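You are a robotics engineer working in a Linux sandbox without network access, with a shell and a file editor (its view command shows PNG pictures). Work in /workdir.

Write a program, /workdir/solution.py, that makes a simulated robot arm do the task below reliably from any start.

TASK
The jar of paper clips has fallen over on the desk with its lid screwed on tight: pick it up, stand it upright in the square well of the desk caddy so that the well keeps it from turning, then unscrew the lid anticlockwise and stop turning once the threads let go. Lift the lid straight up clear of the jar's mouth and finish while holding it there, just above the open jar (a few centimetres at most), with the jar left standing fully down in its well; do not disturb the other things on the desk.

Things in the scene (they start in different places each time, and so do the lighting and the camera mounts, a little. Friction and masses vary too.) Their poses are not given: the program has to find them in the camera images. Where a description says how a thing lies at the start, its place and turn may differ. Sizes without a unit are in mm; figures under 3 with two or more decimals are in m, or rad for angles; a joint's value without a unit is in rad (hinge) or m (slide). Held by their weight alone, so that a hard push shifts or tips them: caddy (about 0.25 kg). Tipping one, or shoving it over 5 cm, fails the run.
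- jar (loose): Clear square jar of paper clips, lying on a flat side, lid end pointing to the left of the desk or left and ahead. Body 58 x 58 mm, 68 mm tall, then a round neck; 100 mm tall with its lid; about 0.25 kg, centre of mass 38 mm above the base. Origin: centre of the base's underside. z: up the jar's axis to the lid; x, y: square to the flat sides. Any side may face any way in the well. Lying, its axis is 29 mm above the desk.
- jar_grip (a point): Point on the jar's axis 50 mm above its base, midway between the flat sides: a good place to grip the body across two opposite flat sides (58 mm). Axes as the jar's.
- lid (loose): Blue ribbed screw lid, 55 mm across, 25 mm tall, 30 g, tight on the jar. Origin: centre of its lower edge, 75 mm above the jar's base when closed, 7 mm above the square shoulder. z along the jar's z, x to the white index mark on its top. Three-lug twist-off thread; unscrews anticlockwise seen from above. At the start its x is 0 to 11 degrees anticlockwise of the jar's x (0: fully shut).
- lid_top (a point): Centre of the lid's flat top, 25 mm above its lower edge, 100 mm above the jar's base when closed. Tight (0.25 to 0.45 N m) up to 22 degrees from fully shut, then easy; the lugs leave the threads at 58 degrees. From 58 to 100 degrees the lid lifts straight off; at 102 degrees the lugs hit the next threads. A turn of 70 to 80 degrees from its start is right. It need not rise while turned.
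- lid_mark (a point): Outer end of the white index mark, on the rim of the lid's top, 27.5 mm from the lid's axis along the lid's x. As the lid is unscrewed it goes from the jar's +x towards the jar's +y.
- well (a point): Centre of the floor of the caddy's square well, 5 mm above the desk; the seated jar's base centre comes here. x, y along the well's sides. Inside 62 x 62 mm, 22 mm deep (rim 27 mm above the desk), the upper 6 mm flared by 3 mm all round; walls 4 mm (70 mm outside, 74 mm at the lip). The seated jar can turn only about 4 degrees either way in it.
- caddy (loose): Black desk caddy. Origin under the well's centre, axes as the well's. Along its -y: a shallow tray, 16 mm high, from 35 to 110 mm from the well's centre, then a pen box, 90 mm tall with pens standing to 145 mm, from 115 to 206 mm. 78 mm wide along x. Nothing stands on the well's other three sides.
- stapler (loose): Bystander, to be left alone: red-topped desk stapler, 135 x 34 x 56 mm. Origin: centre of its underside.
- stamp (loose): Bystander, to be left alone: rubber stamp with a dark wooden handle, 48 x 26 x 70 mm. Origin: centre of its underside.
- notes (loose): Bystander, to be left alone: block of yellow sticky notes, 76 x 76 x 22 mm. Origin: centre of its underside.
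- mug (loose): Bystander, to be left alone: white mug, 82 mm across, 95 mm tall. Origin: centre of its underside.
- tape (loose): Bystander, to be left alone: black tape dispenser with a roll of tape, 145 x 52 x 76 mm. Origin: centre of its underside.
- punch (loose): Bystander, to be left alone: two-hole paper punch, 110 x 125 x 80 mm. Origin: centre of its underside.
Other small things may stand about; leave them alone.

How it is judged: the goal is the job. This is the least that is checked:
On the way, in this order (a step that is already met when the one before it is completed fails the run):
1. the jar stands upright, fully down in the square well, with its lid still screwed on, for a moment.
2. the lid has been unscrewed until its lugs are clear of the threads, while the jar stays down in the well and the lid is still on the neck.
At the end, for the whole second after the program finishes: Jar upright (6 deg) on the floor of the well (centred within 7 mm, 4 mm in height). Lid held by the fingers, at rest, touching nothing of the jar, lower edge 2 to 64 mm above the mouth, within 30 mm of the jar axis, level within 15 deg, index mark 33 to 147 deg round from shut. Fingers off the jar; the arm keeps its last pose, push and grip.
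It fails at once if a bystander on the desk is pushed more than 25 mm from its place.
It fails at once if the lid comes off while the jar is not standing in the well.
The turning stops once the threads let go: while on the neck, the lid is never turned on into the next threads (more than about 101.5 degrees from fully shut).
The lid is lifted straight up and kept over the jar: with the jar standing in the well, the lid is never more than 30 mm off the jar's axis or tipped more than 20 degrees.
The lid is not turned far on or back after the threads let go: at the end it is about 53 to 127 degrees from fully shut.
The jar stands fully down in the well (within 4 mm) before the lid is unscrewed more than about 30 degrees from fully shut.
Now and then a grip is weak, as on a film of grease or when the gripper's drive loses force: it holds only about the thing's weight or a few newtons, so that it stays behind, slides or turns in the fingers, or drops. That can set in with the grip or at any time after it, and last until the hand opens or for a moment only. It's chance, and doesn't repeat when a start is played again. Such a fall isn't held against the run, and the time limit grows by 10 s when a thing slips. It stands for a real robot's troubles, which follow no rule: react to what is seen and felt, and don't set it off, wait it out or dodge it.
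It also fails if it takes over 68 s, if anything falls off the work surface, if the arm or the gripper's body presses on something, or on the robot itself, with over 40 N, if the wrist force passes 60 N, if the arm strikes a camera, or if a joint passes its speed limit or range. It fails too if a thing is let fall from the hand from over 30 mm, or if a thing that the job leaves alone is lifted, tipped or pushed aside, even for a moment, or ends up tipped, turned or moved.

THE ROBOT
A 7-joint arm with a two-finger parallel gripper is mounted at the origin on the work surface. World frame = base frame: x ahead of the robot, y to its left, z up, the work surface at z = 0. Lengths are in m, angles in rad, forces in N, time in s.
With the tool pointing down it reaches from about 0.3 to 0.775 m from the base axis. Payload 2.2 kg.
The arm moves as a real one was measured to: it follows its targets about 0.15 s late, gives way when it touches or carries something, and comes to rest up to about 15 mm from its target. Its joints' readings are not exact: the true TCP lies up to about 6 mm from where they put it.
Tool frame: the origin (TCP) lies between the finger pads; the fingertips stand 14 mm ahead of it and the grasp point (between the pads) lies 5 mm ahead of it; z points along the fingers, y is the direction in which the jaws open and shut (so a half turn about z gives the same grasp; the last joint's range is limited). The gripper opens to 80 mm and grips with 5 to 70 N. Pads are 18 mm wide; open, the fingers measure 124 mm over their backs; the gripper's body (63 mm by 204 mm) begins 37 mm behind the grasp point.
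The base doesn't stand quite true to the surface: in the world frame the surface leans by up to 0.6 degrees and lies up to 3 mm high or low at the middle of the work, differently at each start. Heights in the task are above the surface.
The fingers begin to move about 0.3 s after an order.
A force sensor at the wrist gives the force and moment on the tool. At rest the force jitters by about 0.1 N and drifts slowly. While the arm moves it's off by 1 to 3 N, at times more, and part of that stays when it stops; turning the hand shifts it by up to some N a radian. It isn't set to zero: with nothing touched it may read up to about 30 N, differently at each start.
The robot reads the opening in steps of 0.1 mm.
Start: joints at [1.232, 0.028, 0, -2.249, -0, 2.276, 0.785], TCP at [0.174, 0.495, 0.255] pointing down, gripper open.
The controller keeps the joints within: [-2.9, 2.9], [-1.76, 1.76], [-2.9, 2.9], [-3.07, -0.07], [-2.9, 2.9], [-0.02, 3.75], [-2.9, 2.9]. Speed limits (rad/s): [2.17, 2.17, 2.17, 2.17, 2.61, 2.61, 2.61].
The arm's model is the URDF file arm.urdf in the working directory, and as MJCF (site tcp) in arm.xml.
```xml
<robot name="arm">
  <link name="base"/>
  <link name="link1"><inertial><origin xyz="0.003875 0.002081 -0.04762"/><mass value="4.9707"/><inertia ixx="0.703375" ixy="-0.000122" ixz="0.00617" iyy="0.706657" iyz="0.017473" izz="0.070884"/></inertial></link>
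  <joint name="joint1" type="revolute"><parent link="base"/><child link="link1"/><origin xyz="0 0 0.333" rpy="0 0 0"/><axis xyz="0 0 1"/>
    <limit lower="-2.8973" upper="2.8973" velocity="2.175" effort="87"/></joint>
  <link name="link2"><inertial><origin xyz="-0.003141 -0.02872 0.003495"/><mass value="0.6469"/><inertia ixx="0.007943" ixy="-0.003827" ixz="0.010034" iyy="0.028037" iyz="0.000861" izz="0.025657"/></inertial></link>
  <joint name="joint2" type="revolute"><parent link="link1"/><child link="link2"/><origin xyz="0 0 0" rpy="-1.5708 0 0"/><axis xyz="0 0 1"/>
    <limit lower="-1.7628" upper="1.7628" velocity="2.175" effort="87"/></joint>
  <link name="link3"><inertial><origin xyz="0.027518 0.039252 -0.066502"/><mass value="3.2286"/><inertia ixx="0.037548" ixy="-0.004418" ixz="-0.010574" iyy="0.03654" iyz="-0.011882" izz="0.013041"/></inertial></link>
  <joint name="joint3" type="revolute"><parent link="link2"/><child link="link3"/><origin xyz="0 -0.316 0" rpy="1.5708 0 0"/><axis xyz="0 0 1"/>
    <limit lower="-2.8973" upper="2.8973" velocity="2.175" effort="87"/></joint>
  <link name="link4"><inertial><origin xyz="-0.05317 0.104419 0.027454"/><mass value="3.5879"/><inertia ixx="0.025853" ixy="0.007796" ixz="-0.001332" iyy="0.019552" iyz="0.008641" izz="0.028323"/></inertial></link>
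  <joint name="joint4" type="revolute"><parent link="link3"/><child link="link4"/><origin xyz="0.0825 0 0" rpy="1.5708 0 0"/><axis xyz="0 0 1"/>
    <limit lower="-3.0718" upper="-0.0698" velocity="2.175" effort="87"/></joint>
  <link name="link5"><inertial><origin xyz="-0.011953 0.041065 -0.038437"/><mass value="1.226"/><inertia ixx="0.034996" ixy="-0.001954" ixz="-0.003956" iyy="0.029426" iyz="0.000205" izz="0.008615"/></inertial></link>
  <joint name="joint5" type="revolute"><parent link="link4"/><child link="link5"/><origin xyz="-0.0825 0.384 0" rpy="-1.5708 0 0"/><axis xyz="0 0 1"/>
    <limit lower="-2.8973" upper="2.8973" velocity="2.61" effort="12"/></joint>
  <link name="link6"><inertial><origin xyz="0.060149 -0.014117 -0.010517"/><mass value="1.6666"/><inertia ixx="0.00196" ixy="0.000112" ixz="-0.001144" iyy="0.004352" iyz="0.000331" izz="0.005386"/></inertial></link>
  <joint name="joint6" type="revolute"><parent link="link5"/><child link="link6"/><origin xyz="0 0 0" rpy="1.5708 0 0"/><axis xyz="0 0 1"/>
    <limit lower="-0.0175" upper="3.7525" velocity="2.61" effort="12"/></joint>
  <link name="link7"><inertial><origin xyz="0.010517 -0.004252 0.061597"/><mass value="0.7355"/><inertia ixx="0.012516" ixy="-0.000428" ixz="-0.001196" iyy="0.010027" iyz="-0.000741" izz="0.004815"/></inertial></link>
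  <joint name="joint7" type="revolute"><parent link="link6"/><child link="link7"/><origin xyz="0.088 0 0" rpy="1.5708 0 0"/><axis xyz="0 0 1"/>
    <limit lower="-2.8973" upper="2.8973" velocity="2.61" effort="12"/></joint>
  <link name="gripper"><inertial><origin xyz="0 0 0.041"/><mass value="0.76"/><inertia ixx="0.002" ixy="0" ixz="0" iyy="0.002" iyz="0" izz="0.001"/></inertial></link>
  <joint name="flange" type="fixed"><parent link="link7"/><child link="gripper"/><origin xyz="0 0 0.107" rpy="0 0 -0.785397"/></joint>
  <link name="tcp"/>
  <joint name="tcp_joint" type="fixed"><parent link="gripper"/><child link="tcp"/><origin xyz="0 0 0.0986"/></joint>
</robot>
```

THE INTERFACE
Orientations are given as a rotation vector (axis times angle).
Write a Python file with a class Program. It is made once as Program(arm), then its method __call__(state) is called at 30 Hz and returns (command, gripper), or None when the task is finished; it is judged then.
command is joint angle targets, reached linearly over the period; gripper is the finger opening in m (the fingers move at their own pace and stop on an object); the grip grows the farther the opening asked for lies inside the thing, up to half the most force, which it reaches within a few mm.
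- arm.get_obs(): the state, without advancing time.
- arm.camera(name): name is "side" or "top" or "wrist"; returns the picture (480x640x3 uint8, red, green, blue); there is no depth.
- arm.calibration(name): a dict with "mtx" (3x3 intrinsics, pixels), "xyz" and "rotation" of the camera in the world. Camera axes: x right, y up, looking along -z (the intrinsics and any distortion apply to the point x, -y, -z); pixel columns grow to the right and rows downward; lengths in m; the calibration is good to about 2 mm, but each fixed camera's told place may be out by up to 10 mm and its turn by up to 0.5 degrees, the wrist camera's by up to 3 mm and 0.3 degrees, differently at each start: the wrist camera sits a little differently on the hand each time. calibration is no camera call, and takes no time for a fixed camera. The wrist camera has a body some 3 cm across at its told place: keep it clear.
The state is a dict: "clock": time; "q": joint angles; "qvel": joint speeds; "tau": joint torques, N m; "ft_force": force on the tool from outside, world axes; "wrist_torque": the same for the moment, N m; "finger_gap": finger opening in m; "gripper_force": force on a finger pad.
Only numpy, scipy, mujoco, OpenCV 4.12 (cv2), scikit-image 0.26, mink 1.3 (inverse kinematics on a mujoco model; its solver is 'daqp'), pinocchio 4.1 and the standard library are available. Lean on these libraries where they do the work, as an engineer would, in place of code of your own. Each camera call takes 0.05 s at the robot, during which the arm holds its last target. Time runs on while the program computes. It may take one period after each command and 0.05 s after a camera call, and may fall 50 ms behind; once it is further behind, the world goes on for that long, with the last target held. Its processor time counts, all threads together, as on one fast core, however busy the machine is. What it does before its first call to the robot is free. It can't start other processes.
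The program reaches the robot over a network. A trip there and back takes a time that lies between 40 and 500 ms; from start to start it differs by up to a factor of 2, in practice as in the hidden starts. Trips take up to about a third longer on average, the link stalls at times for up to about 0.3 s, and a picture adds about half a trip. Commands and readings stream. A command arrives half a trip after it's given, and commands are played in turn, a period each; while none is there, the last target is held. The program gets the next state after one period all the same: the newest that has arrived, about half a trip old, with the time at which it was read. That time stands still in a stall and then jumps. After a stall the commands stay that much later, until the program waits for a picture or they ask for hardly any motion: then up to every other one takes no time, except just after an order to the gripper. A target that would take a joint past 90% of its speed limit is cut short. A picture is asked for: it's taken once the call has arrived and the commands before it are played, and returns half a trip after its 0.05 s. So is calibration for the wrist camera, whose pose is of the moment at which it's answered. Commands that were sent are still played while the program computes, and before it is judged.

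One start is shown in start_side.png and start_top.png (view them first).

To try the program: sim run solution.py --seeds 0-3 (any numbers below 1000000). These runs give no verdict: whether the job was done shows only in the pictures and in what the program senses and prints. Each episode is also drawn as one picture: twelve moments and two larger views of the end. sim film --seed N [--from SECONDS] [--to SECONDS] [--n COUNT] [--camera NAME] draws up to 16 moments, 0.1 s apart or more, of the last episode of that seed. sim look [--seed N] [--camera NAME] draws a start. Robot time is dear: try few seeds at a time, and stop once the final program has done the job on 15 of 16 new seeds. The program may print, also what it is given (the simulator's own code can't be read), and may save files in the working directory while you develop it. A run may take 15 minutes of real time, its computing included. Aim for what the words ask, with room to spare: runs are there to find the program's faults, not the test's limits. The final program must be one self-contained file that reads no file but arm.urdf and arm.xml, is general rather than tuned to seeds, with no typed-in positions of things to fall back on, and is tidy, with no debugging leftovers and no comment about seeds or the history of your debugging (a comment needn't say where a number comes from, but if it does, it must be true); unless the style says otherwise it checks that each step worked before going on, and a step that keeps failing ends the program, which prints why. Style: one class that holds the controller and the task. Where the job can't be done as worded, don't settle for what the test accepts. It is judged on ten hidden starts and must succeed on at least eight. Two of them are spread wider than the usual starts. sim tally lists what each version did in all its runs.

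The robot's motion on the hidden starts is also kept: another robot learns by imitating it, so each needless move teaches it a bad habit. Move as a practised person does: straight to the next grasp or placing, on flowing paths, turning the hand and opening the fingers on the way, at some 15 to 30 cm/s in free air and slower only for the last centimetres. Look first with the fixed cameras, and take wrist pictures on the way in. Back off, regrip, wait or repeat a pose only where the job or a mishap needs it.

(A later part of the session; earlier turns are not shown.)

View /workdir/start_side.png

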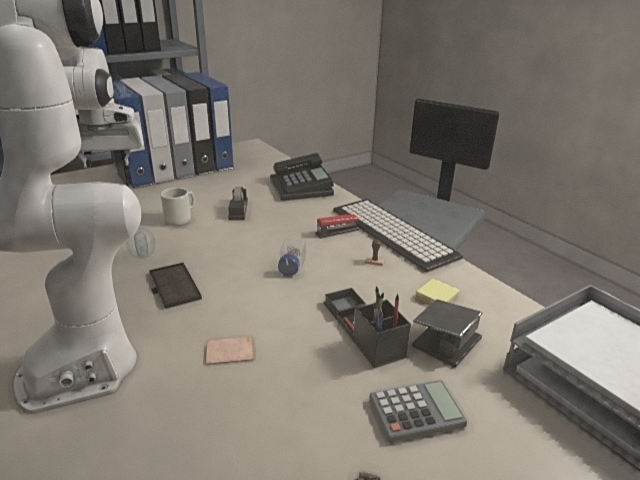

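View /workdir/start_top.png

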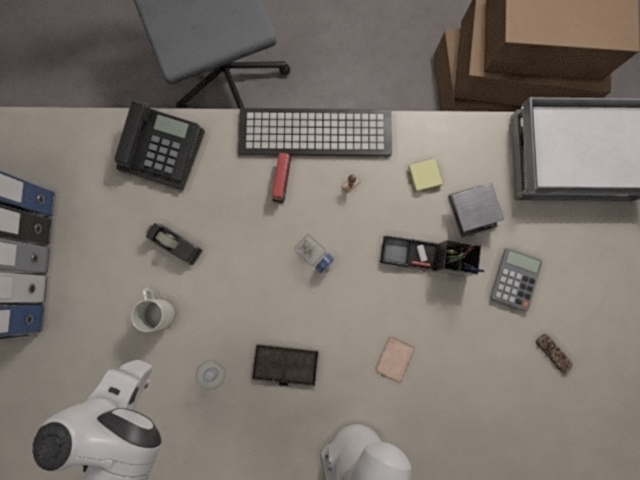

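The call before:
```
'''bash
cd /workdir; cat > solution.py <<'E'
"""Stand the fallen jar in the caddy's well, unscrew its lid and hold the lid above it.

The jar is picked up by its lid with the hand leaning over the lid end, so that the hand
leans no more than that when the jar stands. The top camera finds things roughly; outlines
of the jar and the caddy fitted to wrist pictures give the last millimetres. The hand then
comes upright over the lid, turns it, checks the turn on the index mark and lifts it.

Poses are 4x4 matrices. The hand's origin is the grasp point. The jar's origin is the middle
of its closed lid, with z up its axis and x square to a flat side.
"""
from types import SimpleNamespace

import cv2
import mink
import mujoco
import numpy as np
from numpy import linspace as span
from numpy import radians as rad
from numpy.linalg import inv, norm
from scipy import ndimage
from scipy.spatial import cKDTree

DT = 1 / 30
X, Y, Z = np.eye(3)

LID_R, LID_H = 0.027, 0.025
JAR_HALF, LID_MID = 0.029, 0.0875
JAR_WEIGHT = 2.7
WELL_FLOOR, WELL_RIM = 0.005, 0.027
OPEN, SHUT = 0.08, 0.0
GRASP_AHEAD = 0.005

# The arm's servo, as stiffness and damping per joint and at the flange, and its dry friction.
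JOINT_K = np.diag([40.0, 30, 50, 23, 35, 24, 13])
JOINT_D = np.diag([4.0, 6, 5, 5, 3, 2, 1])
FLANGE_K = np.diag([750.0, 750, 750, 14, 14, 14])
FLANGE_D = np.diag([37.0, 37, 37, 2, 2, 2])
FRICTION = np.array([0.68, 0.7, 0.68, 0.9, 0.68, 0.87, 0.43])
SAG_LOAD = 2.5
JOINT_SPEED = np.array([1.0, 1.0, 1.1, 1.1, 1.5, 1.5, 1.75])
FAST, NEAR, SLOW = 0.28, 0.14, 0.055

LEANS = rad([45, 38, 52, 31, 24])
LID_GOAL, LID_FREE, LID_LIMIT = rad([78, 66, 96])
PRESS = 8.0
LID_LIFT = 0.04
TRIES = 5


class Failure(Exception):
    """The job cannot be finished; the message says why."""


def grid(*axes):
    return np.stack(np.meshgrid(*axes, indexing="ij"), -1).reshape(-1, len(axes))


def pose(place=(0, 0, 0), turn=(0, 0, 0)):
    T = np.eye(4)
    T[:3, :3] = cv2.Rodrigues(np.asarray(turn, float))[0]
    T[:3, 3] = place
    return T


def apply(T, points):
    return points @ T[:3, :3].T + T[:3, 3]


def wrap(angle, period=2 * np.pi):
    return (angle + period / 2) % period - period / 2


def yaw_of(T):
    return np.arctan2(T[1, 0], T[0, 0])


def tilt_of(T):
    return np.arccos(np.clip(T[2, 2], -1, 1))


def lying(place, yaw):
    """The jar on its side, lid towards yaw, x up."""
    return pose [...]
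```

```text
0 [0.42 0.26 0.03]  165 cad -17 t 0.24 0.02 lean 38 cost 2.9 room 30 [ 1.73  0.89 -0.93 -2.55 -0.12  3.36  2.25] [ 1.34  0.69 -0.96 -2.12 -0.16  1.95 -0.06]
1 [0.37 0.34 0.03]  177 cad   2 t 0.17 0.02 lean 31 cost 5.0 room 17 [ 1.71  0.74 -0.79 -2.52 -0.04  3.32  2.01] [ 0.62  0.66 -0.77 -2.06 -0.94  2.39 -0.07]
2 [0.54 0.08 0.03]  -66 cad  -5 t 0.16 0.02 lean 38 cost 3.2 room 24 [ 0.19  0.68 -0.22 -1.95  0.87  2.08 -1.85] [ 0.75  0.25 -0.51 -2.43 -0.87  2.09  0.2 ]
3 [0.48 0.12 0.03]  -54 cad  -1 t 0.23 0.02 lean 45 cost 2.6 room 59 [ 0.26  0.66 -0.24 -2.    0.85  1.94 -1.99] [ 0.84  0.85 -1.04 -2.07 -0.15  2.57 -0.65]
4 [0.5  0.11 0.03]  111 cad   9 t 0.13 0.03 lean 45 cost 2.6 room 75 [ 1.51  1.04 -0.97 -2.29  0.17  2.7   2.54] [ 1.38  0.35 -1.21 -2.56 -0.81  2.49 -0.05]
5 [0.46 0.31 0.03]  -75 cad  -9 t 0.17 0.02 lean 45 cost 2.5 room 64 [ 0.46  0.61 -0.03 -2.11  1.33  2.33 -1.76] [ 1.07  0.75 -1.   -2.08 -0.17  2.27 -0.36]
6 [0.48 0.29 0.03]   51 cad  10 t 0.15 0.03 lean 38 cost 3.9 room 24 [ 0.63  0.86 -0.04 -1.54 -0.15  1.76 -2.57] [ 1.76  0.73 -1.44 -2.75 -0.41  2.69 -0.27]
7 [0.59 0.33 0.03]    9 cad  -8 t 0.18 0.00 NONE
8 [0.49 0.26 0.03]   66 cad -10 t 0.15 0.02 lean 38 cost 3.8 room 24 [ 0.26  0.86  0.4  -1.63 -0.63  1.75 -2.55] [-0.07  0.34  0.3  -2.24 -0.96  1.86  0.28]
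9 [0.59 0.1  0.03]  -39 cad -14 t 0.16 0.01 lean 24 cost 9.0 room 7 [-0.05  0.77  0.16 -1.72  0.21  2.17 -1.74] [ 0.08  0.6   0.21 -1.91 -1.01  1.56  0.28]
10 [0.65 0.04 0.03]  -54 cad  -9 t 0.14 0.00 NONE
11 [0.58 0.26 0.03]  153 cad   2 t 0.13 0.00 NONE
12 [0.48 0.26 0.03] -156 cad   0 t 0.16 0.03 lean 31 cost 3.9 room 32 [ 0.63  0.63 -0.13 -2.45 -0.03  3.61  0.94] [ 0.94  0.49 -0.81 -2.3  -0.88  2.22  0.08]
13 [0.47 0.21 0.03] -114 cad   1 t 0.14 0.02 lean 45 cost 2.5 room 59 [ 1.26  0.75 -0.89 -2.39  2.15  2.1  -1.68] [ 1.32  1.37 -1.33 -2.14  0.78  2.35 -1.18]
14 [0.57 0.32 0.03]   30 cad -17 t 0.19 0.00 NONE
15 [0.52 0.34 0.03]  159 cad  10 t 0.14 0.00 NONE
16 [0.38 0.3  0.03]  168 cad   8 t 0.14 0.02 lean 31 cost 4.0 room 22 [ 1.71  0.74 -0.85 -2.57 -0.11  3.29  2.17] [ 1.64  0.78 -1.22 -2.46 -0.38  2.4  -0.19]
17 [0.57 0.17 0.03]  144 cad   2 t 0.17 0.02 lean 45 cost 2.5 room 63 [ 1.39  1.08 -0.93 -2.22 -0.01  3.13  2.29] [ 1.2   0.72 -1.11 -2.26 -0.24  2.5  -0.45]
18 [0.64 0.16 0.03]  -12 cad   6 t 0.14 0.00 NONE
19 [0.6  0.27 0.03]   51 cad  -2 t 0.16 0.00 NONE
20 [0.5  0.22 0.03]  132 cad  14 t 0.17 0.04 lean 52 cost 3.3 room 42 [ 1.69  1.14 -0.99 -2.23 -0.03  2.8   2.63] [ 1.13  0.74 -0.99 -2.09 -0.11  2.51 -0.65]
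21 [0.45 0.29 0.03] -108 cad   5 t 0.17 0.02 lean 45 cost 2.6 room 58 [ 1.25  0.68 -0.74 -2.32  2.13  2.22 -1.68] [ 1.33  1.27 -1.27 -1.91  0.51  2.24 -0.91]
22 [0.46 0.11 0.03]  144 cad -16 t 0.17 0.02 lean 45 cost 2.7 room 40 [ 1.57  1.04 -0.99 -2.6  -0.08  3.38  2.41] [ 1.29  0.55 -1.14 -2.4  -0.29  2.28 -0.16]
23 [0.52 0.19 0.03]   -9 cad  -8 t 0.16 0.05 lean 52 cost 4.0 room 26 [ 0.14  1.    0.13 -1.35  0.21  1.5  -2.02] [-0.02  0.41  0.32 -2.06 -0.8   1.98  0.16]
24 [0.46 0.1  0.03]  -78 cad  -6 t 0.16 0.02 lean 38 cost 3.1 room 22 [ 0.24  0.49 -0.2  -2.3   1.11  2.28 -1.9 ] [ 0.79  0.28 -0.49 -2.38 -0.79  2.04  0.2 ]
25 [0.6  0.04 0.03]  -36 cad   2 t 0.16 0.00 NONE
26 [0.42 0.24 0.03]  162 cad  -9 t 0.13 0.02 lean 45 cost 2.9 room 76 [ 1.84  1.04 -0.98 -2.59 -0.06  3.4   2.37] [ 1.11  0.7  -1.07 -2.23 -0.23  2.38 -0.36]
27 [0.62 0.27 0.03]  -15 cad -18 t 0.19 0.03 lean 31 cost 4.4 room 25 [ 0.25  1.13  0.13 -1.03  0.18  1.7  -1.83] [ 0.95  1.02 -0.9  -1.6  -0.15  1.81 -0.25]
28 [0.44 0.24 0.03] -135 cad   9 t 0.20 0.03 lean 52 cost 4.3 room 32 [ 0.38  0.46  0.07 -2.43  2.73  2.48 -2.27] [ 1.44  0.94 -1.26 -2.38  0.44  2.6  -1.03]
29 [0.61 0.08 0.03] -102 cad   1 t 0.18 0.00 NONE
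30 [0.55 0.24 0.03] -138 cad   6 t 0.13 0.03 lean 38 cost 3.2 room 67 [ 0.01  0.77  0.28 -2.27 -0.32  3.61  0.55] [-0.19  0.22  0.32 -2.44 -1.24  2.08  0.22]
31 [0.63 0.33 0.03]   99 cad  13 t 0.19 0.04 lean 38 cost 4.7 room 19 [ 1.06  1.33 -0.79 -1.04  0.21  1.87  2.77] [ 0.8   0.07 -0.8  -2.68 -1.42  2.3   0.25]
32 [0.47 0.37 0.03]   75 cad   2 t 0.13 0.00 NONE
33 [0.63 0.25 0.03]  -75 cad -14 t 0.13 0.01 NONE
34 [0.51 0.37 0.03]   24 cad   5 t 0.18 0.00 NONE
35 [0.59 0.14 0.03]   36 cad -13 t 0.12 0.01 lean 24 cost 9.2 room 10 [-0.05  0.87  0.39 -1.59 -0.47  1.95 -2.44] [ 0.05  0.47  0.26 -2.14 -1.    1.6   0.37]
36 [0.55 0.28 0.03]  144 cad  11 t 0.20 0.04 lean 52 cost 3.2 room 50 [ 1.57  1.17 -0.97 -2.04 -0.18  2.87  2.6 ] [ 1.05  0.69 -1.09 -2.29 -0.16  2.73 -0.75]
37 [0.59 0.22 0.03]  -81 cad   7 t 0.13 0.00 NONE
38 [0.51 0.24 0.03]  -24 cad  15 t 0.20 0.04 lean 45 cost 3.2 room 48 [ 0.1   0.89  0.23 -1.58  0.32  1.81 -1.82] [-0.62 -0.02  0.44 -2.74 -1.53  2.45  0.16]
39 [0.4  0.33 0.03]  165 cad   6 t 0.15 0.00 NONE
40 [0.6  0.06 0.03]  -96 cad  11 t 0.16 0.00 NONE
41 [0.66 0.27 0.03]   36 cad  -9 t 0.17 0.00 NONE
42 [0.63 0.1  0.03]  -39 cad  13 t 0.18 0.00 NONE
43 [0.54 0.16 0.03]  -36 cad  11 t 0.14 0.02 lean 45 cost 2.8 room 23 [-0.09  0.86  0.25 -1.64  0.34  1.86 -1.8 ] [-0.03  0.3   0.25 -2.28 -1.13  2.15  0.09]
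44 [0.53 0.17 0.03]   30 cad  -1 t 0.18 0.02 lean 45 cost 3.2 room 24 [ 0.39  0.97 -0.04 -1.36 -0.09  1.55 -2.49] [ 1.03  0.79 -1.04 -2.11 -0.18  2.46 -0.51]
45 [0.61 0.18 0.03]   66 cad  11 t 0.13 0.00 NONE
46 [0.57 0.12 0.03]  105 cad  -1 t 0.15 0.04 lean 45 cost 2.7 room 34 [ 1.36  1.16 -0.98 -1.99  0.24  2.49  2.52] [ 1.27  0.65 -1.29 -2.53 -0.36  2.67 -0.41]
47 [0.52 0.1  0.03] -156 cad   9 t 0.18 0.03 lean 31 cost 4.4 room 44 [ 0.12  0.62 -0.07 -2.45 -0.46  3.63  0.92] [ 0.58  0.39 -0.41 -2.26 -1.15  2.14  0.15]
48 [0.41 0.23 0.03]  162 cad   7 t 0.17 0.03 lean 45 cost 2.8 room 69 [ 1.85  1.04 -0.98 -2.61 -0.07  3.41  2.38] [ 1.46  0.63 -1.16 -2.38 -0.3   2.46 -0.33]
49 [0.62 0.15 0.03]  -57 cad   6 t 0.27 0.00 NONE
50 [0.59 0.36 0.03]  -27 cad   3 t 0.15 0.04 lean 38 cost 5.2 room 38 [ 0.28  1.2   0.23 -0.97  0.29  1.71 -1.58] [ 0.46  0.66 -0.73 -1.91  0.1   1.55  0.33]
51 [0.45 0.13 0.03] -111 cad   8 t 0.14 0.03 lean 45 cost 2.8 room 72 [ 0.23  0.44 -0.09 -2.44  1.81  2.42 -1.97] [ 1.33  1.04 -1.24 -2.61  0.78  2.89 -1.42]
52 [0.58 0.19 0.03]  -30 cad  -1 t 0.15 0.00 NONE
53 [0.52 0.08 0.03]   36 cad   3 t 0.18 0.03 lean 45 cost 3.4 room 29 [-0.06  0.89  0.39 -1.59 -0.52  1.61 -2.43] [-0.27  0.3   0.21 -2.29 -1.22  2.23  0.04]
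54 [0.43 0.26 0.03] -102 cad   7 t 0.14 0.02 lean 52 cost 2.8 room 24 [ 1.26  0.73 -0.85 -2.42  2.13  1.93 -1.82] [ 1.49  1.25 -1.33 -2.53  1.09  2.52 -1.58]
55 [0.46 0.19 0.03]  114 cad   1 t 0.18 0.03 lean 45 cost 2.8 room 34 [ 1.69  1.04 -0.98 -2.27  0.21  2.6   2.6 ] [ 1.38  0.66 -1.38 -2.65 -0.36  2.75 -0.43]
56 [0.57 0.18 0.03]   93 cad   3 t 0.15 0.00 NONE
57 [0.42 0.14 0.03]  120 cad  -9 t 0.17 0.03 lean 38 cost 3.8 room 20 [ 1.59  0.79 -0.95 -2.55 -0.11  2.9   2.69] [ 1.26  0.7  -1.15 -2.36 -0.34  2.36 -0.23]
58 [0.47 0.14 0.03] -153 cad  -8 t 0.13 0.03 lean 24 cost 5.8 room 99 [ 0.26  0.53 -0.09 -2.55 -0.44  3.52  0.95] [ 0.31  0.49 -0.21 -2.11 -1.07  1.87  0.21]
59 [0.56 0.16 0.03]   -6 cad   6 t 0.20 0.01 lean 24 cost 9.1 room 9 [ 0.17  0.75  0.07 -1.73  0.1   2.08 -2.08] [ 0.09  0.33  0.32 -2.38 -1.18  1.74  0.38]
60 [0.42 0.24 0.03]  153 cad -18 t 0.13 0.02 lean 45 cost 2.8 room 69 [ 1.85  1.01 -1.   -2.53 -0.15  3.2   2.55] [ 1.21  0.55 -1.31 -2.56 -0.39  2.49 -0.23]
61 [0.49 0.33 0.03]  141 cad   2 t 0.21 0.00 NONE
62 [0.5  0.35 0.03]   66 cad -11 t 0.16 0.06 lean 38 cost 6.9 room 21 [ 0.45  1.04  0.38 -1.28 -0.56  1.59 -2.54] [-1.5   0.81  1.09 -2.2  -2.67  2.75 -0.41]
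63 [0.53 0.39 0.03]  108 cad  -5 t 0.16 0.00 NONE
64 [0.57 0.12 0.03]  -24 cad   2 t 0.14 0.02 lean 45 cost 5.2 room 12 [-0.03  0.98  0.16 -1.38  0.24  1.64 -1.93] [-0.18  0.27  0.29 -2.33 -1.11  2.13  0.12]
65 [0.51 0.01 0.03]  -48 cad -19 t 0.21 0.02 lean 38 cost 4.2 room 17 [ 0.18  0.7  -0.31 -1.91  0.66  1.93 -2.08] [ 1.08  0.75 -1.05 -2.17 -0.24  2.19 -0.23]
66 [0.51 0.07 0.03]  -54 cad   0 t 0.15 0.02 lean 38 cost 4.0 room 17 [ 0.23  0.68 -0.27 -1.95  0.76  2.   -1.98] [ 1.11  0.88 -1.06 -2.08 -0.22  2.39 -0.43]
67 [0.5  0.16 0.03]  150 cad  11 t 0.13 0.03 lean 45 cost 2.7 room 52 [ 1.53  1.05 -0.96 -2.45 -0.06  3.33  2.32] [ 1.21  0.78 -1.1  -2.22 -0.21  2.59 -0.56]
68 [0.63 0.14 0.03]    3 cad  -6 t 0.15 0.00 NONE
69 [0.5  0.31 0.03]  -81 cad -16 t 0.22 0.02 lean 45 cost 2.5 room 64 [ 0.39  0.65  0.02 -2.03  1.33  2.37 -1.7 ] [ 0.75  0.88 -0.94 -1.84 -0.11  2.23 -0.47]
70 [0.61 0.28 0.03]   12 cad  -7 t 0.12 0.03 lean 24 cost 6.7 room 47 [ 0.39  1.05  0.04 -1.15  0.05  1.79 -2.18] [ 1.31  0.96 -1.22 -2.44 -0.36  2.47 -0.23]
71 [0.53 0.33 0.03]   24 cad  -9 t 0.13 0.00 NONE
72 [0.66 0.01 0.03]  -12 cad  -8 t 0.22 0.00 NONE
73 [ 0.47 -0.02  0.03] -132 cad   6 t 0.19 0.03 lean 45 cost 3.3 room 34 [-0.12  0.44 -0.04 -2.43  1.87  2.46 -1.98] [ 1.44  1.04 -1.28 -2.63  0.67  2.8  -1.25]
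74 [0.53 0.22 0.03]   90 cad  15 t 0.20 0.03 lean 45 cost 6.5 room 8 [ 1.44  1.26 -1.02 -1.73  0.39  2.04  2.72] [ 1.03  0.88 -1.03 -2.03 -0.12  2.62 -0.72]
75 [0.5  0.13 0.03]  150 cad  16 t 0.19 0.04 lean 52 cost 3.3 room 27 [ 1.61  1.21 -0.99 -2.5   0.04  3.41  2.36] [ 1.03  0.73 -1.03 -2.19 -0.11  2.7  -0.8 ]
76 [0.62 0.29 0.03]   72 cad -17 t 0.15 0.03 lean 31 cost 7.4 room 14 [ 0.23  1.21  0.56 -1.02 -0.85  1.59 -2.77] [ 0.11  0.72  0.23 -1.65 -0.9   1.52  0.22]
77 [0.52 0.29 0.03]  171 cad   2 t 0.16 0.02 lean 38 cost 2.5 room 26 [ 1.39  0.91 -0.75 -2.27  0.1   3.35  1.8 ] [ 1.47  0.72 -1.1  -2.27 -0.28  2.27 -0.23]
78 [0.52 0.35 0.03]   30 cad  -9 t 0.16 0.01 lean 24 cost 9.6 room 6 [ 0.6   0.9  -0.03 -1.44  0.05  1.92 -2.33] [ 1.24  1.08 -1.08 -1.92 -0.15  2.03 -0.31]
79 [0.55 0.05 0.03]  165 cad   3 t 0.22 0.03 lean 38 cost 3.0 room 76 [ 0.75  0.78 -0.54 -2.42  0.08  3.66  1.41] [ 0.72  0.25 -0.8  -2.51 -1.22  2.36  0.15]
```

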